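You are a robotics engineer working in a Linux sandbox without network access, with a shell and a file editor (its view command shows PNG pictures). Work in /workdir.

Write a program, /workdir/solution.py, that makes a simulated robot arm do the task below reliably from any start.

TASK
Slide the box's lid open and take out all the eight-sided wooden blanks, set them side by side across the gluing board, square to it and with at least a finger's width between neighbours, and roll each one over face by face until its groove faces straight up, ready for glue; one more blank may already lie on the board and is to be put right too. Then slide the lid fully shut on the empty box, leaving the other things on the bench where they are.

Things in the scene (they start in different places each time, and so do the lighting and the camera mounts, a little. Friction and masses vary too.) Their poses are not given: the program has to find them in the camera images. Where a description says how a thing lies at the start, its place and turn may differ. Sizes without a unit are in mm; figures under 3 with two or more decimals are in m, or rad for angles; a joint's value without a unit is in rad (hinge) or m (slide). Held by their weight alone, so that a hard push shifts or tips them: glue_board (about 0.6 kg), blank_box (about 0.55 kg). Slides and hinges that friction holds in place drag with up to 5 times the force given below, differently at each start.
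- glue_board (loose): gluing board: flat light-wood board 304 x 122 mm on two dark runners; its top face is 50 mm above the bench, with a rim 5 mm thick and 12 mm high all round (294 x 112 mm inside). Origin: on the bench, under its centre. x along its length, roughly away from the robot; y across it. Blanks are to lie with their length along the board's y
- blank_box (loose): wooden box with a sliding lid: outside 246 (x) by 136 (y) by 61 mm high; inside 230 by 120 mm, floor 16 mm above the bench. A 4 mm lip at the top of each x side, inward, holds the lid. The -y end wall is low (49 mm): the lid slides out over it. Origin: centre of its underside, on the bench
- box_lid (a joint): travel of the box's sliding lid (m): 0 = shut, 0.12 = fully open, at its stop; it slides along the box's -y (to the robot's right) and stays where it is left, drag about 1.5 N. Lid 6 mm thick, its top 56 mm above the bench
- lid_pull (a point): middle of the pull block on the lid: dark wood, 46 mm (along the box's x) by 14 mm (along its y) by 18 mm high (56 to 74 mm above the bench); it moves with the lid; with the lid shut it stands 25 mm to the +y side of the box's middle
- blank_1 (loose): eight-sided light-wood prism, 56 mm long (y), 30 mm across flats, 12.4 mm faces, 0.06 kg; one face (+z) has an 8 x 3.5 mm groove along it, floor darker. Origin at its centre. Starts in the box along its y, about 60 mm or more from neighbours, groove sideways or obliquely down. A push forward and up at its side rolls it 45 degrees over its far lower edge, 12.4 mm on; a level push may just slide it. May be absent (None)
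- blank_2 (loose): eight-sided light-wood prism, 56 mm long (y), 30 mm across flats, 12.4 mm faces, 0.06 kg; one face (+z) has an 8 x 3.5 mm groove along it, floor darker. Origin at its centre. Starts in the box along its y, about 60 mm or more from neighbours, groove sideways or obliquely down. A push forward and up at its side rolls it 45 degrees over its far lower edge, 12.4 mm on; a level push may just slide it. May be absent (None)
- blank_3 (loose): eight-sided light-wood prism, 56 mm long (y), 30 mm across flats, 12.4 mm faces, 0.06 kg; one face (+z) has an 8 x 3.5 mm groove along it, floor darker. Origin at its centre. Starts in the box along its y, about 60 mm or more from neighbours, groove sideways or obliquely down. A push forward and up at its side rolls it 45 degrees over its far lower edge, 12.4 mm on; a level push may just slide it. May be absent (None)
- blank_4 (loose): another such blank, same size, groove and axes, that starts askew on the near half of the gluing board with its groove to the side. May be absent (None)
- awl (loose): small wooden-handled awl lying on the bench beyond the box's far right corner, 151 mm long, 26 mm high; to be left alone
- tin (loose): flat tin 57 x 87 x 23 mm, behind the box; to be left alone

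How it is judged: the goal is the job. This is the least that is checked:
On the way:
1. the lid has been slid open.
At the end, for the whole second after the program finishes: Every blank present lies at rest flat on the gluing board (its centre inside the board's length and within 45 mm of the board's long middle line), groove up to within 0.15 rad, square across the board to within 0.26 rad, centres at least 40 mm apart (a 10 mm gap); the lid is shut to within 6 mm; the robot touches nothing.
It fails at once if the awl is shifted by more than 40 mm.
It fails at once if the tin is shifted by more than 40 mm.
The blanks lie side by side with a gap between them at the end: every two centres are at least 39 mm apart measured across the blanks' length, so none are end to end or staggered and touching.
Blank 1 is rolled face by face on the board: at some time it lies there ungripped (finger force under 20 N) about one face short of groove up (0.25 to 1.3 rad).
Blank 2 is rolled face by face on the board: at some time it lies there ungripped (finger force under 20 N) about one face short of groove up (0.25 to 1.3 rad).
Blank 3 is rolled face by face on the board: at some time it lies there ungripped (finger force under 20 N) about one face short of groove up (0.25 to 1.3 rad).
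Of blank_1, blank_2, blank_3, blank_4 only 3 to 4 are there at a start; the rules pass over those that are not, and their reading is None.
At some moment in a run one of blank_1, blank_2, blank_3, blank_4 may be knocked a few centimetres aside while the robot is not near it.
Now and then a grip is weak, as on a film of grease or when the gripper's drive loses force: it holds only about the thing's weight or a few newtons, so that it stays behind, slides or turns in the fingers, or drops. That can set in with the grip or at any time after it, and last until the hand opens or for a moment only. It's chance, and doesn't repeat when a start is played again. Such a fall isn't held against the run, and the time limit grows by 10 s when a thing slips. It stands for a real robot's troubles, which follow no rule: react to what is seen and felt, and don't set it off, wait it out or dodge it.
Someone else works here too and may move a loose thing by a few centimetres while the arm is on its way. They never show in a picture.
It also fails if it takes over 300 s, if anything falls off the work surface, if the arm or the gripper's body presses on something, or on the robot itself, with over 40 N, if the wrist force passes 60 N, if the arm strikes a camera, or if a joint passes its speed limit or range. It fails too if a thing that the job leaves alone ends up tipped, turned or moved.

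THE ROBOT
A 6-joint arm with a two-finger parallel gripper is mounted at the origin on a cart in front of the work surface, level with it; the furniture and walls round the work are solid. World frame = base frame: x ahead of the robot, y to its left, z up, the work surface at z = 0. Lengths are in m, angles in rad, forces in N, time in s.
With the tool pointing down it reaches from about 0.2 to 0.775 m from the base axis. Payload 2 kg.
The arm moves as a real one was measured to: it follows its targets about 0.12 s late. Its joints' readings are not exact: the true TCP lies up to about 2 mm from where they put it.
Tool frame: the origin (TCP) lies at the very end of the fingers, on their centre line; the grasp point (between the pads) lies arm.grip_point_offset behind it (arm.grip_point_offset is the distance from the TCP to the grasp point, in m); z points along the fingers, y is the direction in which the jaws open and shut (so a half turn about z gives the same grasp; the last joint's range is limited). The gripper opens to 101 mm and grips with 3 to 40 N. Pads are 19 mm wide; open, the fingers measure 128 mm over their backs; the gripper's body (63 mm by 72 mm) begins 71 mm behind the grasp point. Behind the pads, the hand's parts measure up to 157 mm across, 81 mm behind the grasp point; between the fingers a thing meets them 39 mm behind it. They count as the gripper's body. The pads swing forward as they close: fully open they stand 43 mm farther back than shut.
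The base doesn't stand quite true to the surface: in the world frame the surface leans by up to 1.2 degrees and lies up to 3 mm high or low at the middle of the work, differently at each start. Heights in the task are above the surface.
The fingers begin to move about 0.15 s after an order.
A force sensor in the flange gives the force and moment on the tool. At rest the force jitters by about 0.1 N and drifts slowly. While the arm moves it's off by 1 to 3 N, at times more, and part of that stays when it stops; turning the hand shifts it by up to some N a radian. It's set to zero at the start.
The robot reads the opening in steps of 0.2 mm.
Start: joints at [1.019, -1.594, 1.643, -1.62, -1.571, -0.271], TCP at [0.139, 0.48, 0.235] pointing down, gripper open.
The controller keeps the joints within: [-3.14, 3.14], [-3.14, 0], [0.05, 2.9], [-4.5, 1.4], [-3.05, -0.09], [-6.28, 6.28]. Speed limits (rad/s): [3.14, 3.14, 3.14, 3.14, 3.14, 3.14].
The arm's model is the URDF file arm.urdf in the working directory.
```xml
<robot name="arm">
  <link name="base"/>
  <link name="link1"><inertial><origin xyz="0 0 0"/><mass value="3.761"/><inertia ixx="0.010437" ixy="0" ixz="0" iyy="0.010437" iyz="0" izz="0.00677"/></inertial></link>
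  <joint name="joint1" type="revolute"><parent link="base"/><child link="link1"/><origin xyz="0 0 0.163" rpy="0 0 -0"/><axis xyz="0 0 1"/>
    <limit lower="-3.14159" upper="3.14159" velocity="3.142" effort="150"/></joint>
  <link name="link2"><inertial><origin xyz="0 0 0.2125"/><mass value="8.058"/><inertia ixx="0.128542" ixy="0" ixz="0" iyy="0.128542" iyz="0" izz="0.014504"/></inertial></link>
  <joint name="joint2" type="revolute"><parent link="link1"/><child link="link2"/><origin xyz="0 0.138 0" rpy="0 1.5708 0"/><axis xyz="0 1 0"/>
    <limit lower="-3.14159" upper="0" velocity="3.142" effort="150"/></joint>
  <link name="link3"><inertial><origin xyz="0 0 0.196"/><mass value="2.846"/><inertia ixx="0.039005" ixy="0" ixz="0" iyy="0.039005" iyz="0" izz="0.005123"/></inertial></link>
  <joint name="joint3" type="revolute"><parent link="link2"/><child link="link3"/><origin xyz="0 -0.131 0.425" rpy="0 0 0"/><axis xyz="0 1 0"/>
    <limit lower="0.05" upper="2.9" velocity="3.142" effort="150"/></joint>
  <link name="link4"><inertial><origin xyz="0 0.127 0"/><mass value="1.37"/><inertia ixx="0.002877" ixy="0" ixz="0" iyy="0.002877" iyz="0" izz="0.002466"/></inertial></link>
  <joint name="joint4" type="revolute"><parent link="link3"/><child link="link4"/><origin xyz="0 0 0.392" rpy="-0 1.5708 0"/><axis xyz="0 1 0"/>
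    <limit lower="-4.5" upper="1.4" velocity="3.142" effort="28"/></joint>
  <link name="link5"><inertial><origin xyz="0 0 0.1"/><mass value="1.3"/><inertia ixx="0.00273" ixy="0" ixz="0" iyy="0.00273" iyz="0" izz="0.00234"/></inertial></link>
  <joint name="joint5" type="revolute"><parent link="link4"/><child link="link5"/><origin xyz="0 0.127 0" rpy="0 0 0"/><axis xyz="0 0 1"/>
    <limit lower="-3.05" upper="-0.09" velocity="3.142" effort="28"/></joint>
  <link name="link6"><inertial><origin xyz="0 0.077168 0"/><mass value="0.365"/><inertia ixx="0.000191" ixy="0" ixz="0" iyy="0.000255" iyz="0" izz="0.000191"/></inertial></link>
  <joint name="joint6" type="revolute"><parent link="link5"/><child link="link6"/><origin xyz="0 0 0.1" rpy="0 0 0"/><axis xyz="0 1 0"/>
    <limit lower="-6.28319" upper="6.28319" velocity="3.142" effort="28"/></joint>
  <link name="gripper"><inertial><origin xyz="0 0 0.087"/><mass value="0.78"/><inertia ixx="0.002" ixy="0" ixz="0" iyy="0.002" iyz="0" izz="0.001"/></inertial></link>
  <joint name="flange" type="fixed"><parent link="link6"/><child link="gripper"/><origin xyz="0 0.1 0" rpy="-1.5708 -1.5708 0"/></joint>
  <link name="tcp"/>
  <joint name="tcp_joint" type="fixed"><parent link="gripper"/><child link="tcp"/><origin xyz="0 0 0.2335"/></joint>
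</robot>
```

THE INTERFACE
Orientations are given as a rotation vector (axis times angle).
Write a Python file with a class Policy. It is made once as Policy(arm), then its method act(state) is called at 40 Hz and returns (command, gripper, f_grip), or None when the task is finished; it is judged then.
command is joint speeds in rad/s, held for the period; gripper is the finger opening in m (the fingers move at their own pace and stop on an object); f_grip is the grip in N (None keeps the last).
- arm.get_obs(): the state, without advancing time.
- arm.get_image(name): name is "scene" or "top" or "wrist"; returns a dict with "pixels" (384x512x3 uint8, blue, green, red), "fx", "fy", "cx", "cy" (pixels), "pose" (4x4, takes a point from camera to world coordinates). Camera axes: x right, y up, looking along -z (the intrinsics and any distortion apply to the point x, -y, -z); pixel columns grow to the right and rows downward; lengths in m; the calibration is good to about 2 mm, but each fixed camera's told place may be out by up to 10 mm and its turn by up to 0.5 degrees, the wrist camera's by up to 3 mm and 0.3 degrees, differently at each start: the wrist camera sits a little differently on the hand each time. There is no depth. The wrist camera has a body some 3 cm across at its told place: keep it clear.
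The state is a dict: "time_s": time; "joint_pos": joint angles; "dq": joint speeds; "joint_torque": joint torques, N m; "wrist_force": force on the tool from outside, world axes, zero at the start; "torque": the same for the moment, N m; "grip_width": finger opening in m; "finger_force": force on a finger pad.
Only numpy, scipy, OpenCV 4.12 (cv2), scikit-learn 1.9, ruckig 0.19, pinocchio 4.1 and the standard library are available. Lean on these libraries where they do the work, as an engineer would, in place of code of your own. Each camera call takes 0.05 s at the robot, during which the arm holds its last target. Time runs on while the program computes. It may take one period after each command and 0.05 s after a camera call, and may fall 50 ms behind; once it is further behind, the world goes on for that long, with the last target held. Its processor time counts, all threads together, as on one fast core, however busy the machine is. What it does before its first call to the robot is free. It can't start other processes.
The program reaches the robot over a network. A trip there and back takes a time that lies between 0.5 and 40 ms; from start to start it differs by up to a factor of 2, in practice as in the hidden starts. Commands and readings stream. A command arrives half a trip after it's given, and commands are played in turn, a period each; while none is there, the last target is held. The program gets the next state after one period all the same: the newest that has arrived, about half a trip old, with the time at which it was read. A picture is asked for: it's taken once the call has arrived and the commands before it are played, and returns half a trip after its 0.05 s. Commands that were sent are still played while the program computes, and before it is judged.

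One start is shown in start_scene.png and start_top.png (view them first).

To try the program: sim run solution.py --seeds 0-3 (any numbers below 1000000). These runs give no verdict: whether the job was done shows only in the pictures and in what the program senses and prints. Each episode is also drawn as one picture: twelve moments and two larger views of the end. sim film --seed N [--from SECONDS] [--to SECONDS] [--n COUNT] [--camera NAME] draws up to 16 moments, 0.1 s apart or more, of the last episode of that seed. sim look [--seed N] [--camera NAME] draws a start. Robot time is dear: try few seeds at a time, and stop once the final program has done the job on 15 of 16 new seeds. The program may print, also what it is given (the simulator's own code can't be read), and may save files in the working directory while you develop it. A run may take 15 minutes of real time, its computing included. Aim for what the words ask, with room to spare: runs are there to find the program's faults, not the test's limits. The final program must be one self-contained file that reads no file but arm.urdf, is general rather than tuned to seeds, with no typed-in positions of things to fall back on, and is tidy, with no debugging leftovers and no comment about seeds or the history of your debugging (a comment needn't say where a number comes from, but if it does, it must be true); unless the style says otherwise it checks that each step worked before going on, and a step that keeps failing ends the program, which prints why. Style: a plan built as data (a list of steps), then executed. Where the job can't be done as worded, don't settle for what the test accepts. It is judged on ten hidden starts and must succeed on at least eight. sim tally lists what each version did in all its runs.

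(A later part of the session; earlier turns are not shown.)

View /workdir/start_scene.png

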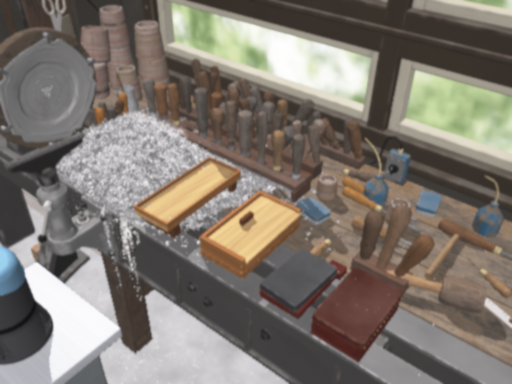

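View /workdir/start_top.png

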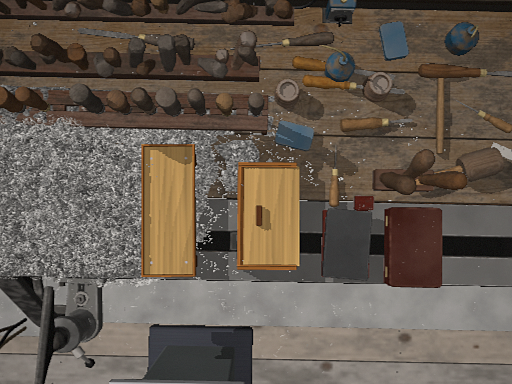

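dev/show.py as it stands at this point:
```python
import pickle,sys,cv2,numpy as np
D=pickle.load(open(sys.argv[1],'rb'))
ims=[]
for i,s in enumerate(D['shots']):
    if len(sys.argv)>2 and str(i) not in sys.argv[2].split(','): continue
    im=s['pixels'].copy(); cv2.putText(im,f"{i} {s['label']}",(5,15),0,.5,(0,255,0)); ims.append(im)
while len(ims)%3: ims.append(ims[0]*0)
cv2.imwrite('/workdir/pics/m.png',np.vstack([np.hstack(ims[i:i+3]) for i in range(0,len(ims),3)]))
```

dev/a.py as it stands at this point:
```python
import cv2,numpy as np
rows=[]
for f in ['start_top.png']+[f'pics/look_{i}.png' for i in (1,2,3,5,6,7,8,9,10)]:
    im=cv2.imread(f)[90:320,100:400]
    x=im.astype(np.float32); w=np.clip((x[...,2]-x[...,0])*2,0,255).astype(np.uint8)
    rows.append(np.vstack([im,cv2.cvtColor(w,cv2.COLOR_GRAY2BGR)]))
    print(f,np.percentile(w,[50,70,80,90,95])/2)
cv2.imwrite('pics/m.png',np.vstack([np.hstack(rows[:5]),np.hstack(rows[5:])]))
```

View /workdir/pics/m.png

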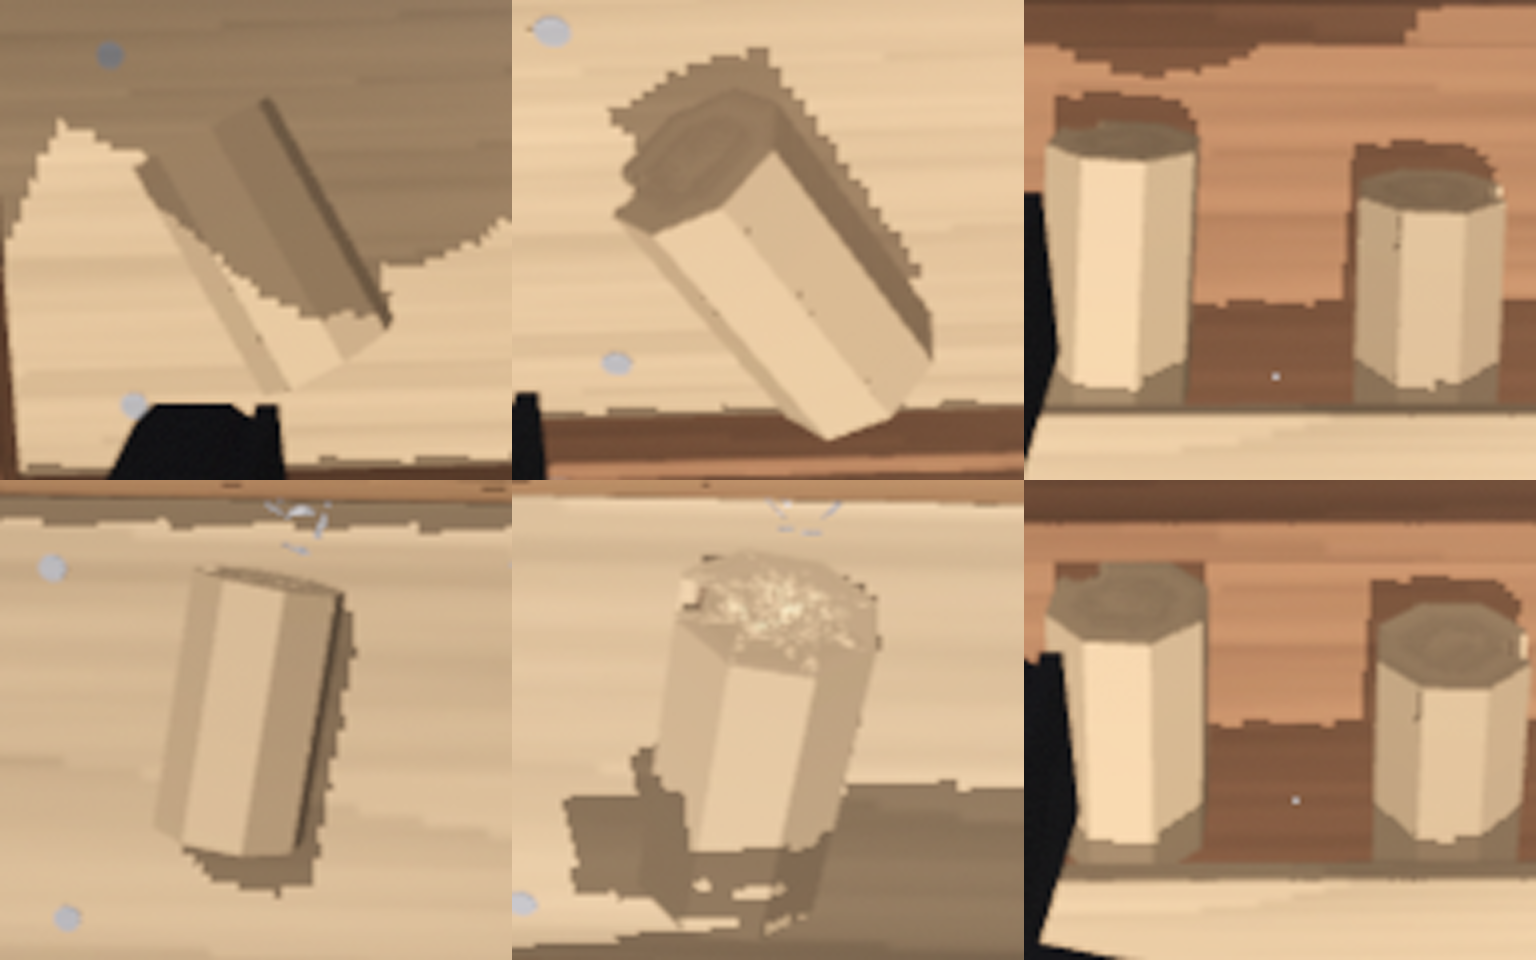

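```bash
cd /workdir; cat > dev/vis.py <<'E'
import numpy as np, cv2
from collections import namedtuple
from functools import cached_property
from scipy.spatial.transform import Rotation

BLANK_LENGTH, FLATS = 0.056, 0.030
FACE = FLATS * np.tan(np.pi / 8)
def rot(axis, angle): return Rotation.from_euler(axis, angle).as_matrix()
def placed(points, pose):
    return np.asarray(points) @ rot('z', pose[2]).T + [pose[0], pose[1], 0]

class View:
    def __init__(self, image, pose):
        self.pixels = image['pixels'].astype(np.float32)
        self.origin = pose[:3, 3]
        k = np.array([[image['fx'], 0, image['cx']], [0, image['fy'], image['cy']], [0, 0, 1]])
        self.matrix = k @ np.diag([1, -1, -1]) @ pose[:3, :3].T
    def project(self, points):
        h = (points - self.origin) @ self.matrix.T
        return h[..., :2] / h[..., 2:]
    def sample(self, field, points, shifts=np.zeros((1, 3))):
        a = ((points - self.origin) @ self.matrix.T).astype(np.float32)
        b = (shifts @ self.matrix.T).astype(np.float32)
        u, v, w = (b[:, None, i] + a[None, :, i] for i in range(3))
        return cv2.remap(field, u / w, v / w, cv2.INTER_LINEAR)
    @cached_property
    def warmth(self):
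        return self.pixels[..., 2] - self.pixels[..., 0]
    @cached_property
    def redness(self):
        _, g, r = cv2.split(self.pixels + 1)
        return np.log(r / g)
    @cached_property
    def wood(self):
        return ((self.warmth > 0.12 * self.pixels[..., 2]) & (self.pixels[..., 2] > 45)).astype(np.float32)
    @cached_property
    def edges(self):
        smooth = cv2.GaussianBlur(np.log(self.pixels + 10), (0, 0), 0.7)
        gx, gy = (cv2.Sobel(smooth, -1, dx, 1 - dx, scale=1 / 8) for dx in (1, 0))
        xx, yy, xy = (gx * gx).mean(2), (gy * gy).mean(2), (gx * gy).mean(2)
        return np.dstack([xx - yy, 2 * xy]) / (xx + yy + EPS ** 2)[..., None]
    def edge_match(self, field, points, tangents, shifts=np.zeros((1, 3))):
        centre = points + shifts.mean(0)
        t = self.project(centre + 1e-3 * tangents) - self.project(centre)
        angle = 2 * np.arctan2(t[:, 1], t[:, 0])
        f = self.sample(field, points, shifts)
        return -(f[..., 0] * np.cos(angle).astype(np.float32) + f[..., 1] * np.sin(angle).astype(np.float32))
EPS=0.008
def along(a, b, n):
    a, b = np.array(a, float), np.array(b, float)
    return a + (b - a) * ((np.arange(n) + 0.5) / n)[:, None], np.tile((b - a) / np.linalg.norm(b - a), (n, 1))
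def lines(segments):
    p, t = zip(*(along(*s) for s in segments))
    return np.vstack(p), np.vstack(t)

def scan(score, pose, span, step):
    """scores on a grid of poses round pose"""
    xs, ys, turns = (np.arange(-round(a / b), round(a / b) + 1) * b for a, b in zip(span, step))
    grid = np.stack(np.meshgrid(xs, ys, [0.], indexing='ij'), -1).reshape(-1, 3)
    shifts = placed(grid, pose)
    scores = np.array([score(rot('z', pose[2] + t), shifts) for t in turns])
    return np.c_[shifts[:, :2], pose[2] + turns[scores.argmax(0)]], scores.max(0)
def best(score, pose, span, step):
    p, s = scan(score, pose, span, step)
    return p[s.argmax()], s.max()

def outline(lx, ly, z, sides):
    c = [(-lx / 2, -ly / 2, z), (lx / 2, -ly / 2, z), (lx / 2, ly / 2, z), (-lx / 2, ly / 2, z)]
    p, t = lines([(c[i], c[(i + 1) % 4], 20 if i % 2 == 0 else 12) for i in sides])
    return p, np.cross(t, [0, 0, 1])
BOARD = outline(.304, .122, .062, range(4)); BOX = outline(.246, .136, .061, range(4)); BOX3=outline(.246, .136, .061, (1,2,3))
def outline_score(view, field, model, reach, cap):
    p, n = model
    def score(R, shifts):
        d = view.sample(field, (p - reach * n) @ R.T, shifts) - view.sample(field, (p + reach * n) @ R.T, shifts)
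        return np.clip(d / cap, -1, 1).mean(1)
    return score
def find_outline(view, model, pose, span):
    pose, s0 = best(outline_score(view, view.warmth, model, .005, 60), pose, span, (.005, .005, .04))
    pose, s1 = best(outline_score(view, view.warmth, model, .0025, 60), pose, (.006,.006,.04), (.001, .001, .01))
    pose, s = best(outline_score(view, view.warmth, model, .001, 90), pose, (.003,.003,.015), (.0005, .0005, .003))
    return pose, (s0,s1,s)

def blank_model():
    h, r, f = BLANK_LENGTH / 2, FLATS / 2, FACE / 2
    prof = [(-r, r + f), (-f, FLATS), (f, FLATS), (r, r + f)]
    long = [((x, -h, z), (x, h, z), 8) for x, z in prof]
    ends = [((a[0], y, a[1]), (b[0], y, b[1]), 3) for a, b in zip(prof, prof[1:]) for y in (-h, h)]
    quiet = [(((a[0]+b[0])/2, -h, (a[1]+b[1])/2), ((a[0]+b[0])/2, h, (a[1]+b[1])/2), 4) for a, b in zip(prof, prof[1:])]
    p,t=lines(long+ends+quiet)
    return p,t,np.r_[np.full(32,.65/32),np.full(18,.35/18),np.full(12,-.3/12)].astype(np.float32)
BL=blank_model()
def blank_score(view, floor, blur=0):
    field = cv2.GaussianBlur(view.edges,(0,0),blur) if blur else view.edges
    p,t,w=BL
    def score(R, shifts):
        m=view.edge_match(field, (p+[0,0,floor])@R.T, t@R.T, shifts)
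        return m[:,:50]@w[:50]+np.maximum(m[:,50:],0)@w[50:]
    return score
def find_blanks(view, floor, pose, span, n=6):
    poses, s = scan(blank_score(view, floor, 1.0), pose, span, (.002,.002,.07))
    fine=blank_score(view,floor); out=[]
    for i in range(n):
        k=s.argmax(); p,v=best(fine,poses[k],(.003,.004,.07),(.0005,.001,.0175)); out.append((p,v,s[k]))
        s[np.linalg.norm(poses[:,:2]-poses[k,:2],axis=1)<.02]=-9
    return out
def draw(im,view,pts,c):
    for u in view.project(pts): cv2.circle(im,tuple(np.round(u*2+.5).astype(int)),1,c,-1)
E
cat > dev/a.py <<'E'
import sys; sys.path.insert(0,'dev')
from vis import *; import pickle,time
np.set_printoptions(precision=4,suppress=True)
ims=[]
for f in ['data/p1_16872445.pkl','data/p1_16872212.pkl']:
    S=pickle.load(open(f,'rb'))['shots']; V=[View(s,s['pose']) for s in S]
    t=time.time(); B,s=find_outline(V[0],BOARD,(.55,-.08,0),(.2,.3,.5)); print(B,s,time.time()-t)
    X,s=find_outline(V[0],BOX,(.55,-.08,0),(.2,.3,.5)); print(X,s)
    for i,m,p,fl in [(1,BOARD,B,.05),(2,BOARD,B,.05),(5,BOX3,X,.016)]:
        im=cv2.resize(S[i]['pixels'],None,fx=2,fy=2)
        if i!=2: q,s=find_outline(V[i],m,p,(.06,.12 if i==5 else .06,.2)); print(i,q,s)
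        draw(im,V[i],placed(m[0],q),(0,255,0))
        t=time.time(); o=find_blanks(V[i],fl,q,(.132,.042,np.pi/2)); print(time.time()-t)
        for p,v,c in o:
            print('   ',p,round(v,2),round(c,2))
            if v>.35: draw(im,V[i],placed(BL[0]+[0,0,fl],p),(255,0,0))
        ims.append(im)
cv2.imwrite('pics/m.png',cv2.resize(np.vstack([np.hstack(ims[:3]),np.hstack(ims[3:])]),None,fx=.65,fy=.65,interpolation=cv2.INTER_AREA))
E
python3 dev/a.py
```

View /workdir/pics/m.png

```text
[0.5354 0.006  0.087 ] (np.float32(0.96368283), np.float32(1.0), np.float32(0.6519238)) 0.5686986446380615
[ 0.5302 -0.181   0.096 ] (np.float32(0.7357389), np.float32(0.6956014), np.float32(0.48126137))
1 [ 0.5397 -0.0086  0.093 ] (np.float32(0.7595655), np.float32(0.8914182), np.float32(0.5759065))
0.22709155082702637
    [ 0.4562 -0.0176  0.548 ] 0.77 0.51
    [0.4293 0.0232 1.668 ] 0.44 0.36
    [ 0.4338 -0.0351  1.668 ] 0.42 0.3
    [ 0.4675 -0.0357  0.548 ] 0.39 0.29
    [0.6463 0.0118 1.668 ] 0.33 0.28
    [ 0.6488 -0.029   1.633 ] 0.39 0.28
0.2213141918182373
    [ 0.4564 -0.0204  0.548 ] 0.86 0.65
    [ 0.4432 -0.0513 -1.4995] 0.38 0.4
    [ 0.5058 -0.044   1.668 ] 0.27 0.34
    [ 0.5701 -0.0339 -1.482 ] 0.42 0.32
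    [ 0.5218 -0.0424  1.668 ] 0.27 0.3
    [ 0.6288 -0.0168  1.6855] 0.4 0.28
5 [ 0.5415 -0.2497  0.102 ] (np.float32(0.6682262), np.float32(0.59759337), np.float32(0.3940585))
0.21055936813354492
    [ 0.4797 -0.26    0.067 ] 0.75 0.61
    [ 0.5441 -0.2504  0.0845] 0.65 0.53
    [ 0.6508 -0.2124  0.102 ] 0.51 0.41
    [ 0.5    -0.2474 -1.4555] 0.45 0.38
    [ 0.5244 -0.2686  1.642 ] 0.47 0.36
    [ 0.523 -0.245  1.642] 0.43 0.35
[ 0.5491  0.0411 -0.083 ] (np.float32(0.91008174), np.float32(0.9983073), np.float32(0.6668328)) 0.5604970455169678
[ 0.5377 -0.1463  0.087 ] (np.float32(0.8964175), np.float32(0.79817325), np.float32(0.5685437))
1 [ 0.5424  0.0336 -0.087 ] (np.float32(0.9154327), np.float32(0.96820474), np.float32(0.766245))
0.2385725975036621
    [ 0.4695  0.051  -0.262 ] 0.88 0.71
    [ 0.4636  0.0294 -0.227 ] 0.37 0.31
    [0.4342 0.0576 1.313 ] 0.34 0.3
    [ 0.435   0.0785 -1.6795] 0.33 0.3
    [ 0.6538  0.0565 -1.592 ] 0.3 0.28
    [0.5151 0.0314 1.3305] 0.3 0.27
0.23479008674621582
    [ 0.4689  0.0481 -0.2445] 0.61 0.44
    [ 0.5674 -0.0017 -1.6445] 0.5 0.44
    [ 0.4332  0.0285 -1.417 ] 0.46 0.37
    [0.5042 0.021  1.313 ] 0.39 0.37
    [0.6343 0.005  1.453 ] 0.47 0.36
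    [ 0.5894 -0.0036 -1.662 ] 0.45 0.33
5 [ 0.5428 -0.2452  0.07  ] (np.float32(0.618919), np.float32(0.6476385), np.float32(0.3216417))
0.23547101020812988
    [ 0.5377 -0.2576 -1.47  ] 0.38 0.32
    [ 0.6348 -0.2413  1.5925] 0.36 0.31
    [ 0.6764 -0.2278  0.07  ] 0.4 0.3
    [ 0.5095 -0.228   1.645 ] 0.38 0.29
    [ 0.4766 -0.2379 -0.175 ] 0.38 0.28
    [ 0.5775 -0.2384  1.5575] 0.31 0.27
```

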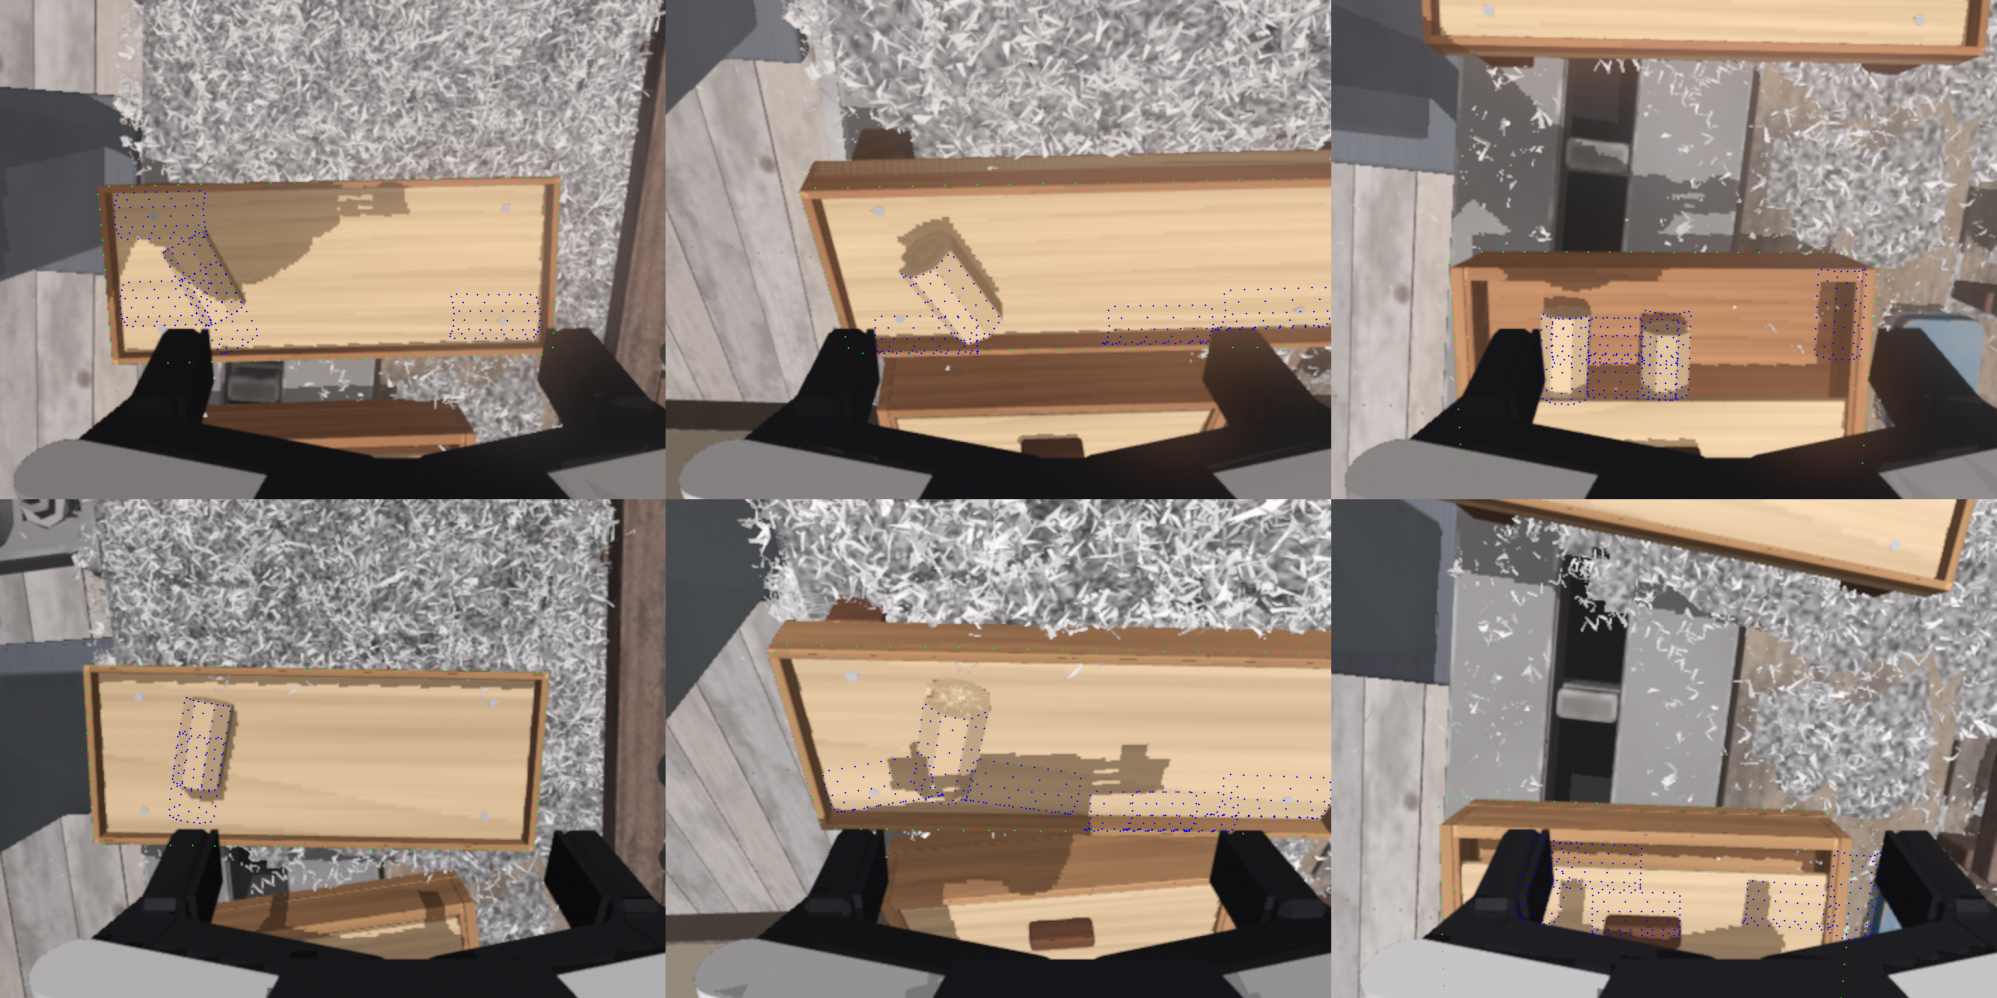

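```bash
cd /workdir; cat > dev/a.py <<'E'
import sys; sys.path.insert(0,'dev')
from vis import *; import pickle,time
ims=[]
for f,i in [('data/p1_16872445.pkl',4),('data/p1_16872212.pkl',4),('data/p1_16872212.pkl',1)]:
    s=pickle.load(open(f,'rb'))['shots'][i]; V=View(s,np.linalg.inv(s['T'])@s['pose'])
    y,z=np.meshgrid(np.arange(-80,80,.25)/1000,np.arange(10,-110,-.25)/1000)
    P=np.dstack([np.full_like(y,.0095),y,z]); im=cv2.remap(s['pixels'],V.project(P).astype(np.float32),None,1)
    im=(255*(im/255)**.6).astype(np.uint8)
    for k in range(0,640,40): cv2.line(im,(k,0),(k,480),(0,255,0) if k!=320 else (0,0,255),1)
    for k in range(0,480,40): cv2.line(im,(0,k),(640,k),(0,255,0) if k!=40 else (0,0,255),1)
    ims.append(im); print(s['w'])
cv2.imwrite('pics/m.png',np.hstack(ims))
E
python3 dev/a.py
```

View /workdir/pics/m.png

```text
0.04
0.04
0.1
```

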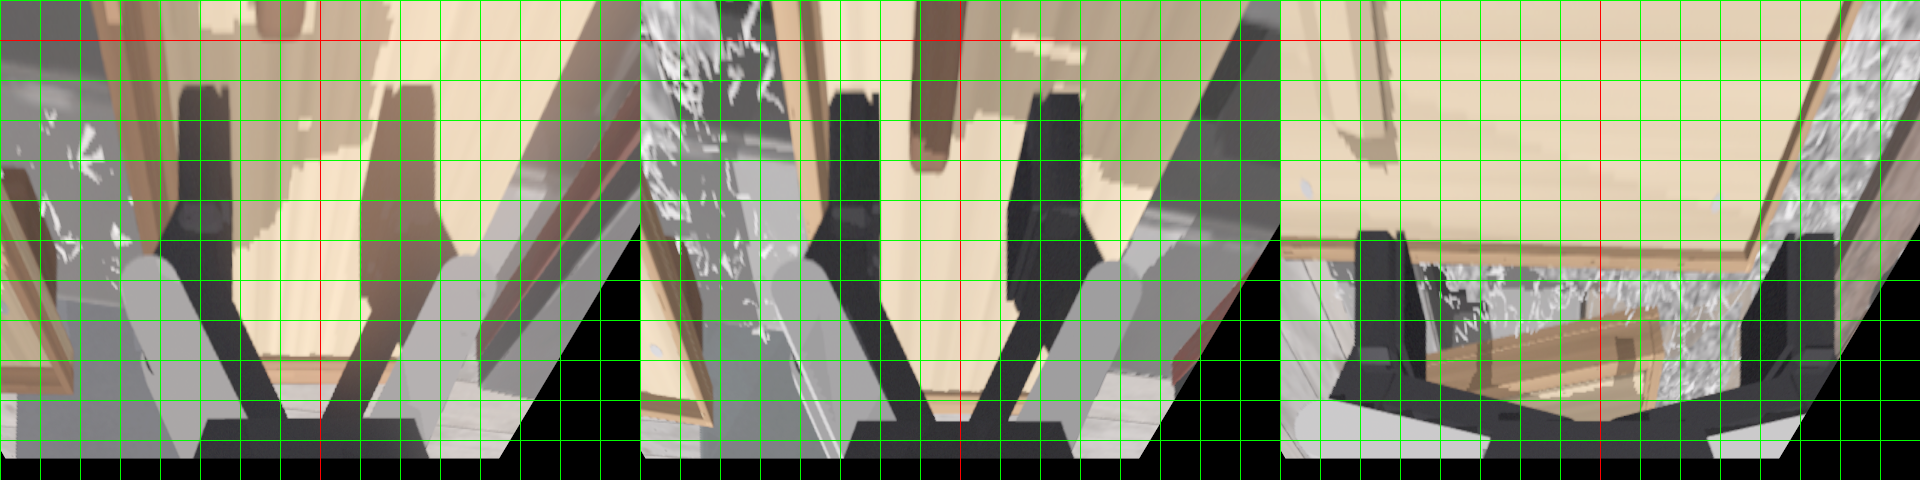

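```bash
cd /workdir; cat >> dev/vis.py <<'E'
def find_pull(view, box):
    p,n=outline(.046,.014,.074,range(4))
    def score(R,shifts):
        d=view.sample(view.redness,(p-.003*n)@R.T,shifts)-view.sample(view.redness,(p+.0045*n)@R.T,shifts)
        return np.clip(d/.2,-1,1).mean(1)
    c=placed([0,.025-.06,0],box)
    return best(score,(c[0],c[1],box[2]),(.006,.07,0),(.0005,.0005,1))
E
cat dev/base.py dev/vis.py > dev/p2.py; cat >> dev/p2.py <<'E'
def back(w): return .055*(np.cos(.058)-np.sqrt(1-(np.sin(.058)+w/.11)**2))
class Policy(Base):
    name='p2'
    def look(s,lab,T):
        yield from s.move(T); yield from s.wait(.3); im=s.shot(lab); return View(im,im['pose'])
    def at(s,P,loc,yaw): return pose(down(P[2]+yaw),placed(loc,P))
    def run(s):
        im=s.shot('top0','top'); V=View(im,im['pose']); H=np.pi/2
        B,_=find_outline(V,BOARD,(.55,-.08,0),(.2,.3,.5)); X,_=find_outline(V,BOX,(.55,-.08,0),(.2,.3,.5))
        yield s.q
        V=yield from s.look('board',s.campose(placed([0,-.025,.05],B),.31,B[2]+H,.2)); B,sc=find_outline(V,BOARD,B,(.04,.04,.1)); print(B,sc)
        zb=[]
        for w in (0,.03,.044,.07):
            s.w=w; yield from s.move(s.at(B,[.11,0,.062-back(w)],H)); yield from s.wait(.6 if w else 1); zb.append((yield from s.touch(.025,.01)))
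            yield from s.move(s.at(B,[.11,0,.062-back(w)],H))
        zB=zb[0]; print('back',zb[0]-np.array(zb))
        s.w=.1; yield from s.move(s.at(B,[.11,0,.12],H))
        V=yield from s.look('box',s.campose(placed([0,-.035,.05],X),.31,X[2]+H,.2)); X,sc=find_outline(V,BOX3,X,(.04,.04,.1)); p,sc2=find_pull(V,X); print(X,sc,p,sc2)
        s.w=.036; yield from s.move(s.at(p,[0,0,.10],0)); yield from s.wait(.4); yield from s.move(s.at(p,[0,0,zB+.011],0),.04)
        yield from s.wait(.3); f0=s.st['wrist_force'].copy(); s.w=0; s.fg=40; yield from s.wait(1)
        T=s.fk(s.q); ey=rot('z',X[2])[:,1]; trav=.025-(p[:2]-X[:2])@ey[:2]; print('travel',trav); z0=T[2,3]; d=0
        for i in range(300):
            f=s.st['wrist_force']-f0; T[2,3]+=np.clip(.00025*(f[2]-18),-.006,.006)*DT
            if i>40: T[:3,3]-=ey*.001; d+=.001
            if i%8==0: print(i,round(d,3),f,round(T[2,3]-z0,4),s.st['torque'])
            if d>.1195-trav: break
            yield s.ik(T,s.q)
        yield from s.wait(.3); s.w=.04; yield from s.wait(.6); T[2,3]=.12; yield from s.move(T); s.w=.1
        V=yield from s.look('box',s.campose(placed([0,-.035,.05],X),.31,X[2]+H,.2)); X,sc=find_outline(V,BOX3,X,(.04,.1,.1)); p,sc2=find_pull(V,X); print(X,sc,p,sc2,'travel',.025-(p[:2]-X[:2])@ey[:2])
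        o=[a for a in find_blanks(V,.016,X,(.1,.03,.5)) if a[1]>.55]; print([( (a[0][:2]-X[:2])@rot('z',X[2])[:2,:2],a[0][2]-X[2],a[1]) for a in o])
        b=o[0][0]
        for az,tl in ((-.85,.6),(0,.5),(.85,.6)): yield from s.look('end',s.campose(placed([0,.015,.031],b),.225,b[2]+H+az,tl))
        s.w=.044; V=yield from s.look('hover',s.at(b,[0,0,.07],H)); b,sc=best(blank_score(V,.016),b,(.006,.006,.07),(.0005,.001,.0175)); print(b,sc)
        yield from s.wait(.3); f0=s.st['wrist_force'].copy(); stop=lambda:s.st['wrist_force'][2]-f0[2]>4
        print((yield from s.move(s.at(b,[0,0,zB-.034+.007-back(.03)],H),.025,stop,True)))
        s.w=0; s.fg=25; yield from s.wait(.9); print('grip',s.st['grip_width'],s.st['finger_force'],s.st['wrist_force']-f0)
        yield from s.move(s.at(b,[0,0,.105],H)); yield from s.look('held',s.at(B,[.04,0,.105],H)); yield from s.move(s.at(B,[.04,0,zB+.012],H)); z=yield from s.touch(.02,.01)
        T=s.fk(s.q); T[2,3]=z+.0003; yield from s.move(T); s.w=.044; yield from s.wait(.6)
        b=np.r_[placed([.04,0,0],B)[:2],B[2]]
        for k in range(4):
            yield from s.move(s.at(b,[0,0,zB+.045],H))
            V=yield from s.look('roll',s.at(b,[0,0,zB+.045],H)); b2,sc=best(blank_score(V,.05),b,(.016,.01,.2),(.0005,.001,.0175)); print('moved',(b2[:2]-b[:2])@rot('z',B[2])[:2,:2],b2[2]-B[2],sc); b=np.r_[b2[:2],B[2]]
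            if k==0:
                s.w=.1; yield from s.move(s.at(b,[0,0,zB+.07],H))
                for az,tl in ((-.85,.8),(0,.8),(.85,.8)): yield from s.look('end',s.campose(placed([0,.015,.065],b),.225,b[2]+H+az,tl))
                s.w=.044; yield from s.move(s.at(b,[0,0,zB+.06],H)); yield from s.wait(.5)
            if k==3: break
            z=zB+.006-back(.044)
            yield from s.move(s.at(b,[.002,0,z],H),.025,None,True); yield from s.wait(.1)
            yield from s.move(s.at(b,[.002+.018,0,z+.018],H),.025,None,True)
            b=np.r_[placed([.0124,0,0],b)[:2],B[2]]
            yield from s.move(s.at(b,[0,0,z+.032],H))
        s.w=.1; yield from s.look('board',s.campose(placed([0,-.025,.05],B),.31,B[2]+H,.2))
E
sim run dev/p2.py --seeds 2;python3 dev/show.py $(ls -t data/p2* | head -1) 3,4,5,6,7,8,9,10,11,12,13,14,15,16,17
```

View /workdir/pics/m.png

```text
seed 2: ran (62.03 s, 0.7 s of it while the program computed)
  peaks (forces smoothed over 0.04 s; joint_speed as a share of its limit): {'wrist_N': 18.64, 'joint_speed': 0.63}
  printed:
    [ 0.5424  0.0336 -0.087 ] (np.float32(0.90002775), np.float32(1.0), np.float32(0.79201794))
    touch True 0.05324727047357597 [0.6524 0.024  0.0532] 0.052099024244014525 [-4.6932  0.304  13.0451] 0.0
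    touch True 0.05027486325653807 [0.6524 0.024  0.0501] 0.04909709732210321 [-4.7569  0.5171 12.5162] 0.030000000000000002
    touch True 0.04727597112621734 [0.6524 0.024  0.0471] 0.04608481193437053 [-4.4975  0.2654 12.1586] 0.044000000000000004
    touch True 0.0379964129773665 [0.6525 0.024  0.0378] 0.036772586710938804 [-2.7485  0.6003 10.9917] 0.07
    back [0.     0.003  0.006  0.0153]
    [ 0.5313 -0.1533  0.084 ] (np.float32(0.9950447), np.float32(0.9934937), np.float32(0.67769027)) [ 0.5296 -0.1339  0.084 ] 0.98425585
    travel 0.005500000000000029
    0 0 [-1.4265  1.9422  7.0019] -0.0001 [ 0.6131  0.5102 -0.0105]
    8 0 [-3.8807  3.1108 12.2447] -0.0005 [ 0.9371  1.2162 -0.0201]
    16 0 [-3.8627  3.06   15.3446] -0.0007 [ 1.0016  1.4603 -0.0197]
    24 0 [-4.6789  3.164  16.6704] -0.0008 [ 1.0675  1.6045 -0.0246]
    32 0 [-5.4501  3.0573 17.48  ] -0.0008 [ 1.088   1.66   -0.0267]
    40 0 [-5.0516  3.5212 17.6407] -0.0008 [ 1.0988  1.6838 -0.0296]
    48 0.008 [-1.8332  5.3773 16.162 ] -0.0009 [ 1.691   0.7723 -0.0505]
    56 0.016 [-1.9464  6.0762 15.9667] -0.001 [ 1.6797  0.7042 -0.0345]
    64 0.024 [-1.5646  5.0744 15.9427] -0.0011 [ 1.6909  0.6146 -0.0345]
    72 0.032 [-1.6837  5.4938 16.4007] -0.0012 [ 1.6964  0.548  -0.051 ]
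    80 0.04 [-2.1202  5.2389 15.1583] -0.0013 [ 1.7019  0.4999 -0.0499]
    88 0.048 [-0.8452  5.8831 15.8017] -0.0015 [ 1.7073  0.5124 -0.0444]
    96 0.056 [-1.731   5.4016 15.5925] -0.0016 [ 1.714   0.4441 -0.0438]
    104 0.064 [-1.0528  4.9852 15.428 ] -0.0017 [ 1.7218  0.3838 -0.045 ]
    112 0.072 [-0.9086  5.7534 15.5384] -0.0018 [ 1.7251  0.3305 -0.05  ]
    120 0.08 [-0.9565  5.9475 15.6498] -0.002 [ 1.7311  0.2911 -0.0539]
    128 0.088 [-0.1272  6.0373 15.1997] -0.0021 [ 1.7417  0.2437 -0.0468]
    136 0.096 [-1.0612  5.055  15.6048] -0.0022 [ 1.7522  0.1706 -0.0501]
    144 0.104 [ 0.2631  5.5009 14.9415] -0.0024 [ 1.8231 -0.0153 -0.0518]
    152 0.112 [ 1.2629  5.9245 12.9212] -0.0026 [ 1.9058 -0.296  -0.0427]
    [ 0.5324 -0.1603  0.081 ] (np.float32(0.994603), np.float32(0.99556404), np.float32(0.6834636)) [ 0.5394 -0.247   0.081 ] 0.99899495 travel 0.11199960850029361
    [(array([-0.059,  0.002]), np.float64(-0.0175), np.float32(0.9643432)), (array([ 0.061 , -0.0019]), np.float64(0.07), np.float32(0.9601945)), (array([ 0.001, -0.002]), np.float64(0.0), np.float32(0.95724297))]
    [ 0.473  -0.1641  0.0635] 0.95589656
    None
    grip 0.0296 7.649071344640106 [ 0.1495 -0.2995  1.2431]
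    touch True 0.06315943474560187 [0.5826 0.0299 0.0627] 0.062037421614530075 [-1.8573 -1.0974  9.1813] 0.0286
    moved [ 0.0005 -0.002 ] 0.0 0.8648794
    moved [0.0015 0.    ] 0.0 0.8764888
    moved [0.0015 0.    ] 0.0 0.87888336
    moved [ 0.001 -0.   ] 0.0 0.8627089
    saved 17388351
seed 2 drawn, picture: /workdir/pics/film_7_2.png
1 run
```

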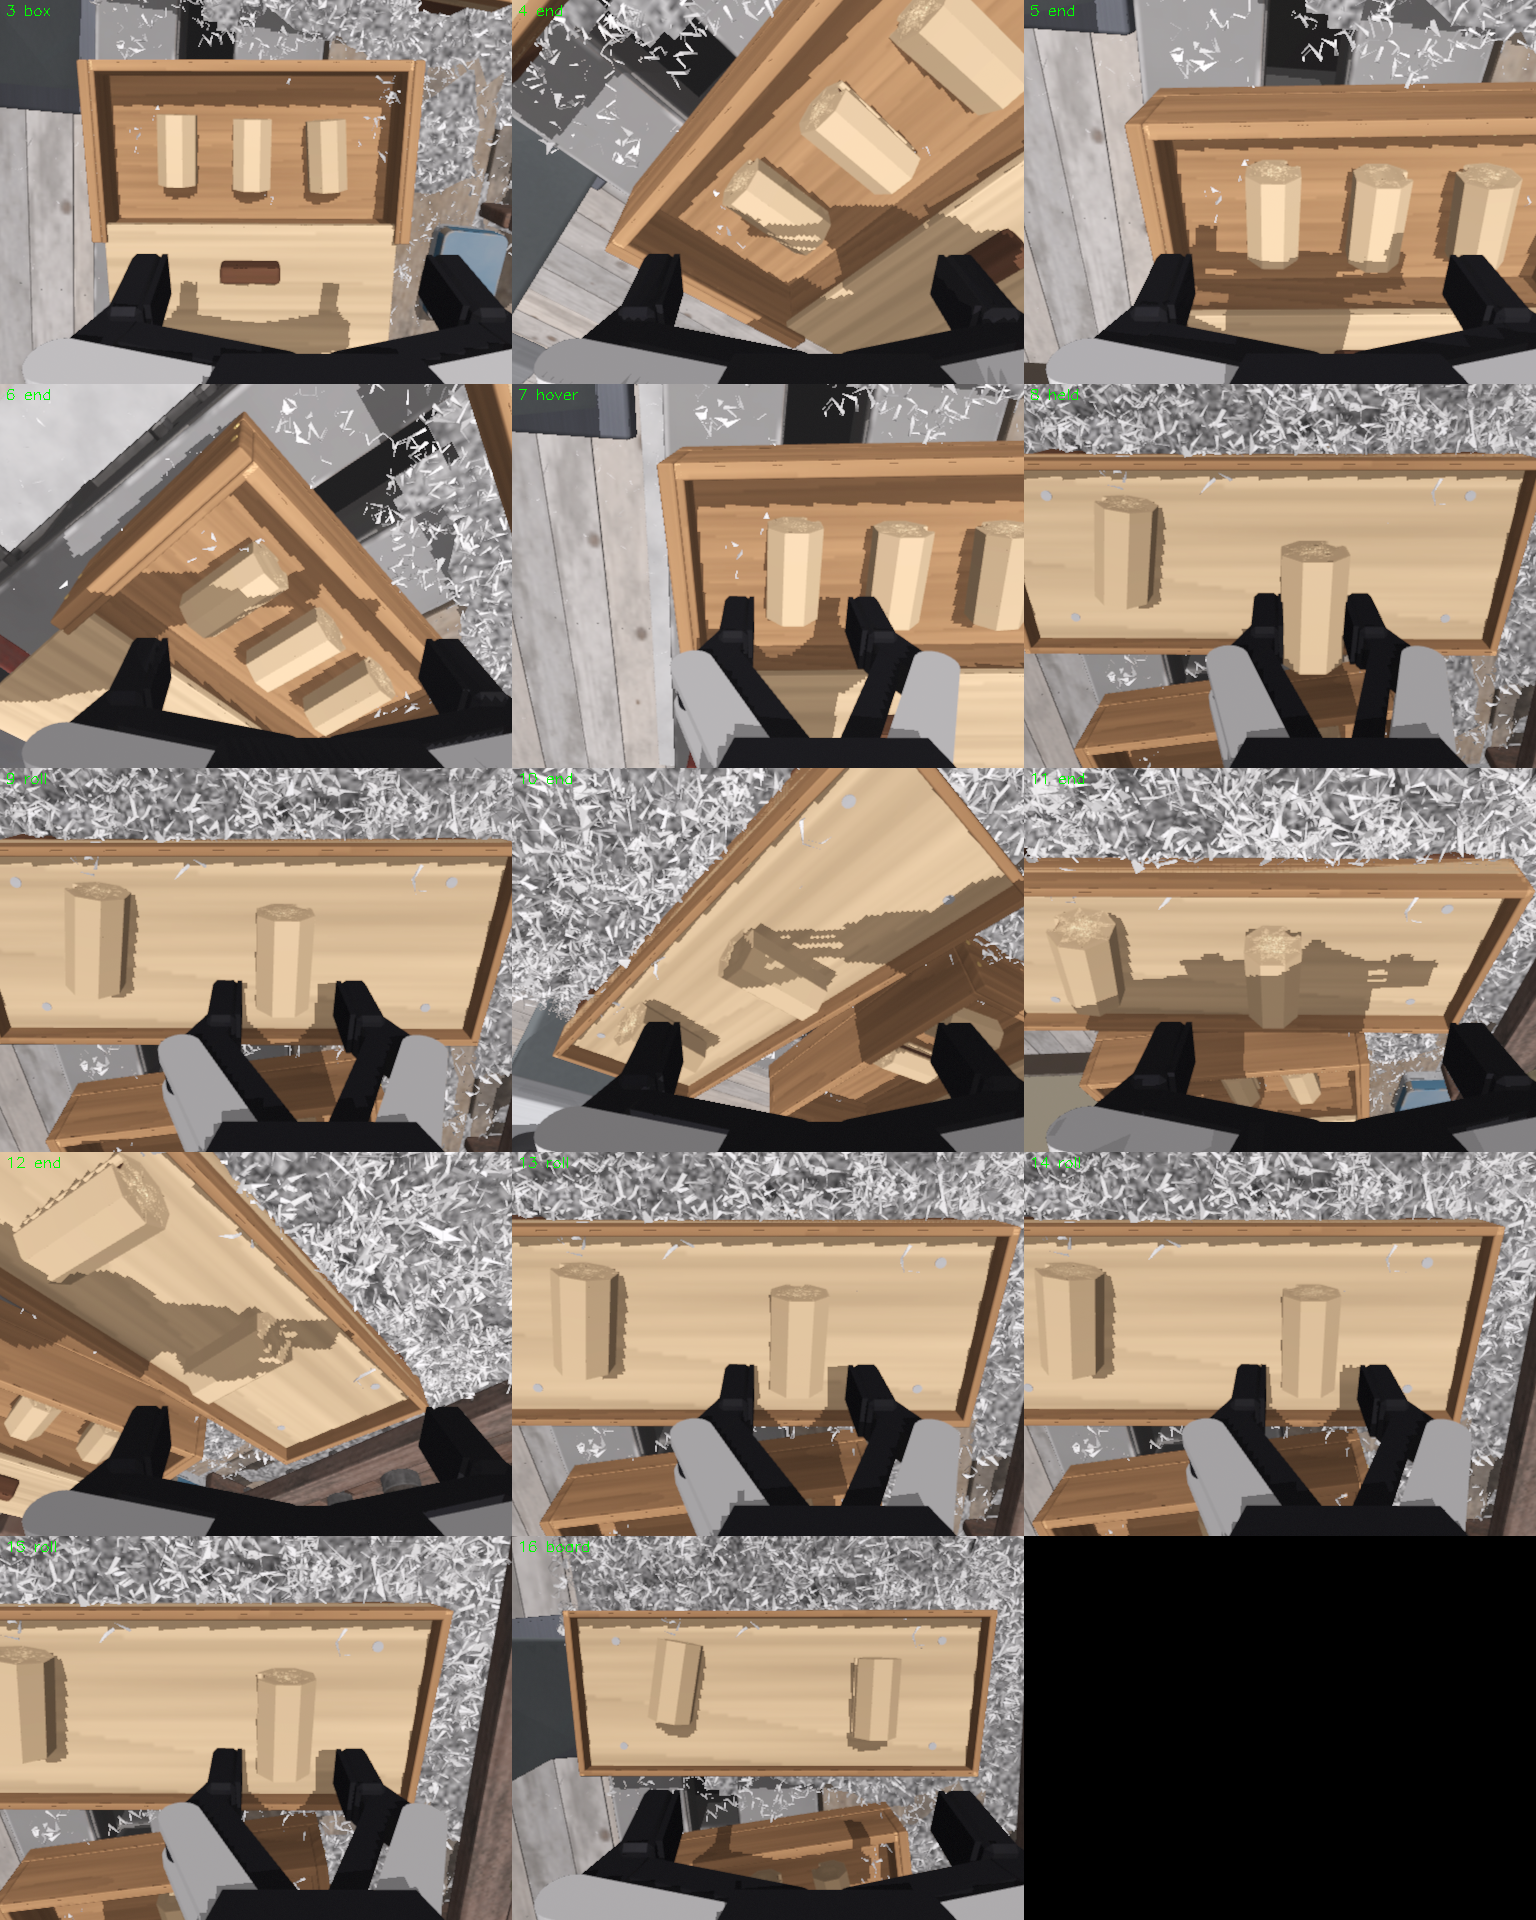

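```bash
cd /workdir; python3 -c "
import pickle,numpy as np,cv2
A=pickle.load(open('data/p2_17388351.pkl','rb'))['shots']
def c(s,x,y): return cv2.resize(s['pixels'][y-40:y+40,x-48:x+48],None,fx=4,fy=4,interpolation=cv2.INTER_CUBIC)
L=[(5,250,185),(5,358,185),(5,460,185),(4,245,190),(4,330,120),(6,255,195),(6,315,255),(7,283,150),(7,392,150),(8,290,175),(9,285,150),(9,98,135),(10,245,190),(11,250,190),(11,62,170),(12,265,195),(13,288,150),(14,288,150),(15,288,150),(16,365,150)]
T=[c(A[i],x,y) for i,x,y in L]
cv2.imwrite('pics/m.png',np.vstack([np.hstack(T[i:i+5]) for i in range(0,20,5)]))
"
```

View /workdir/pics/m.png

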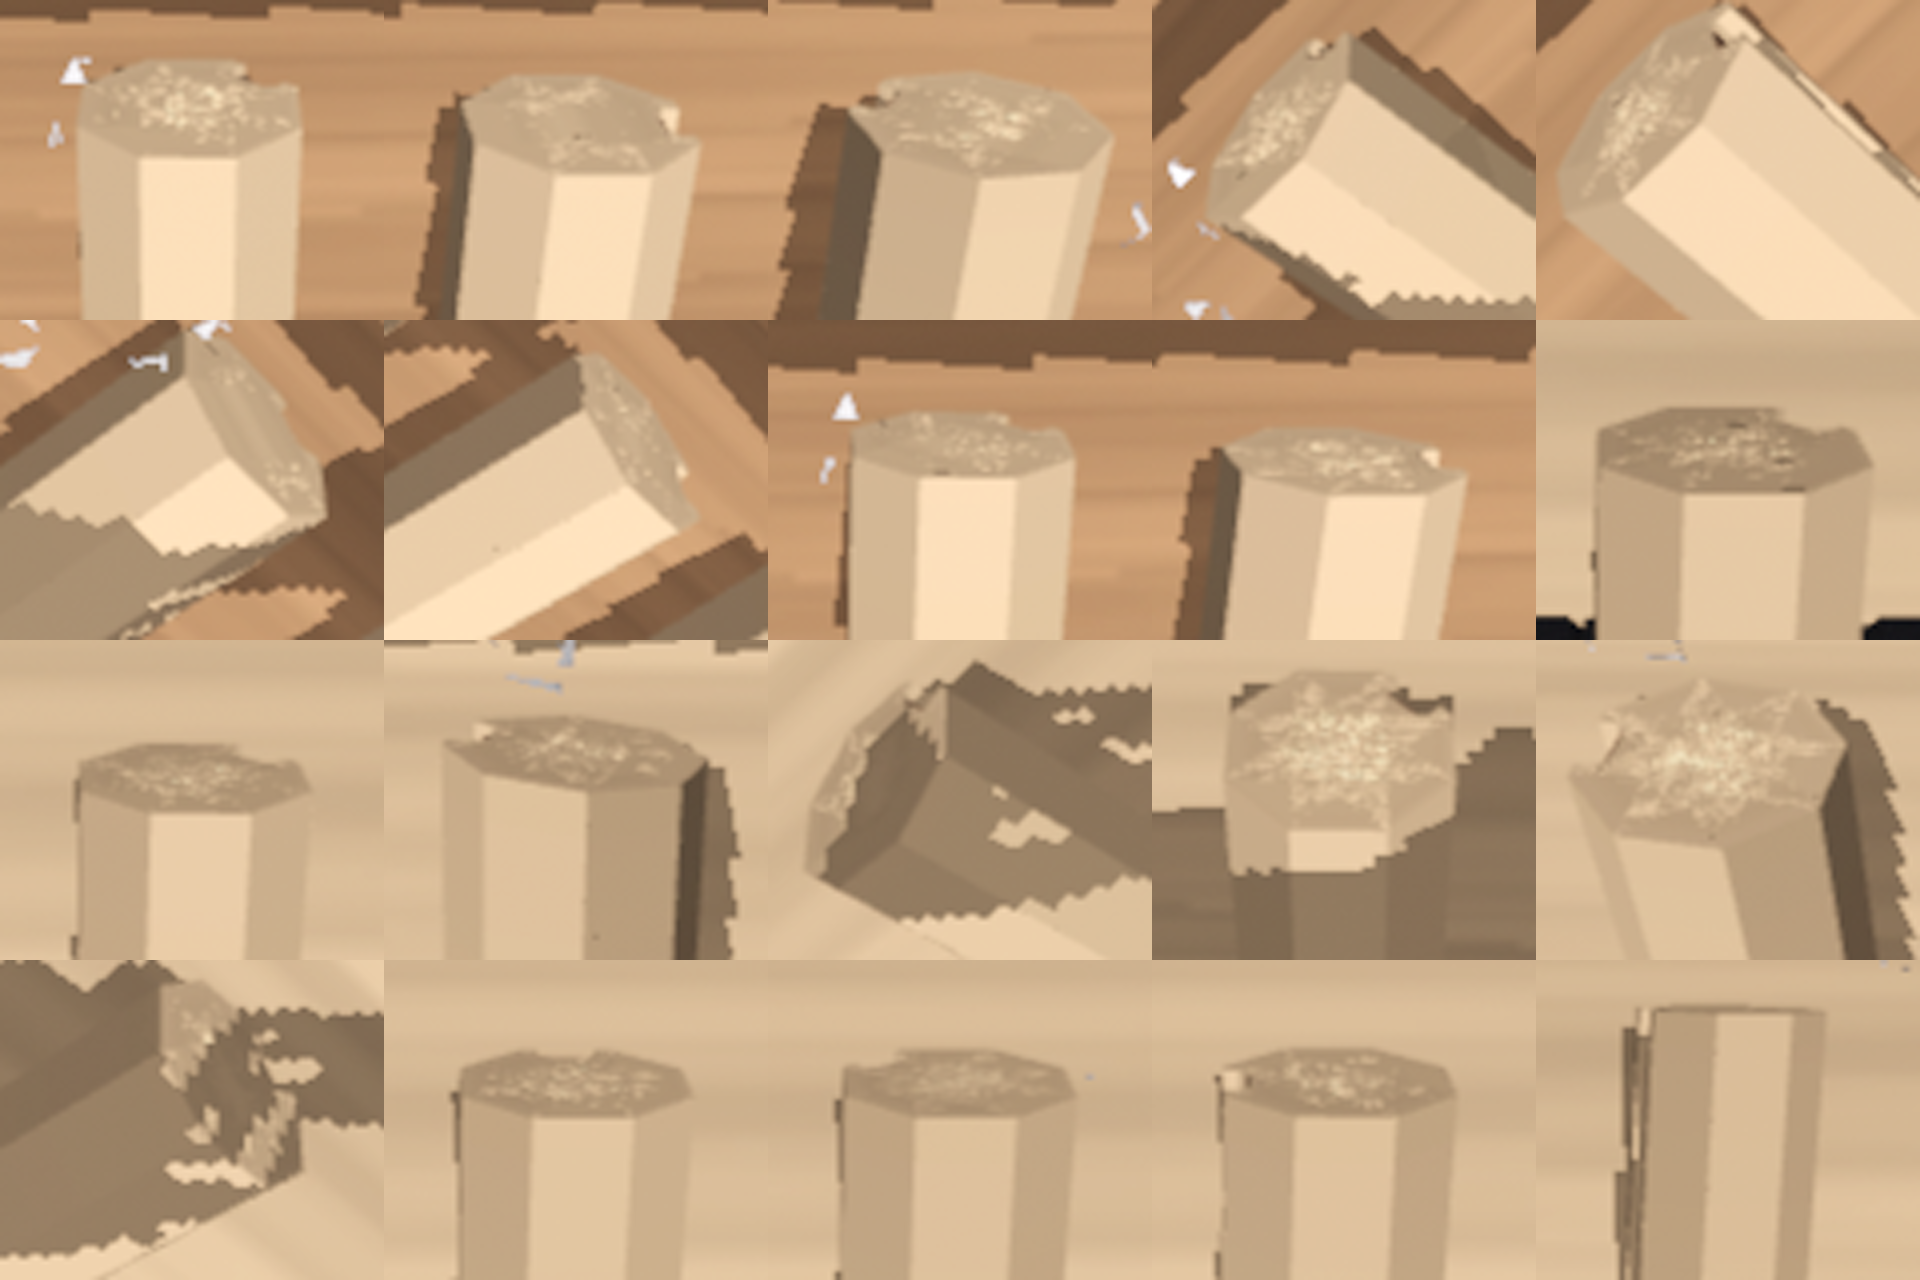

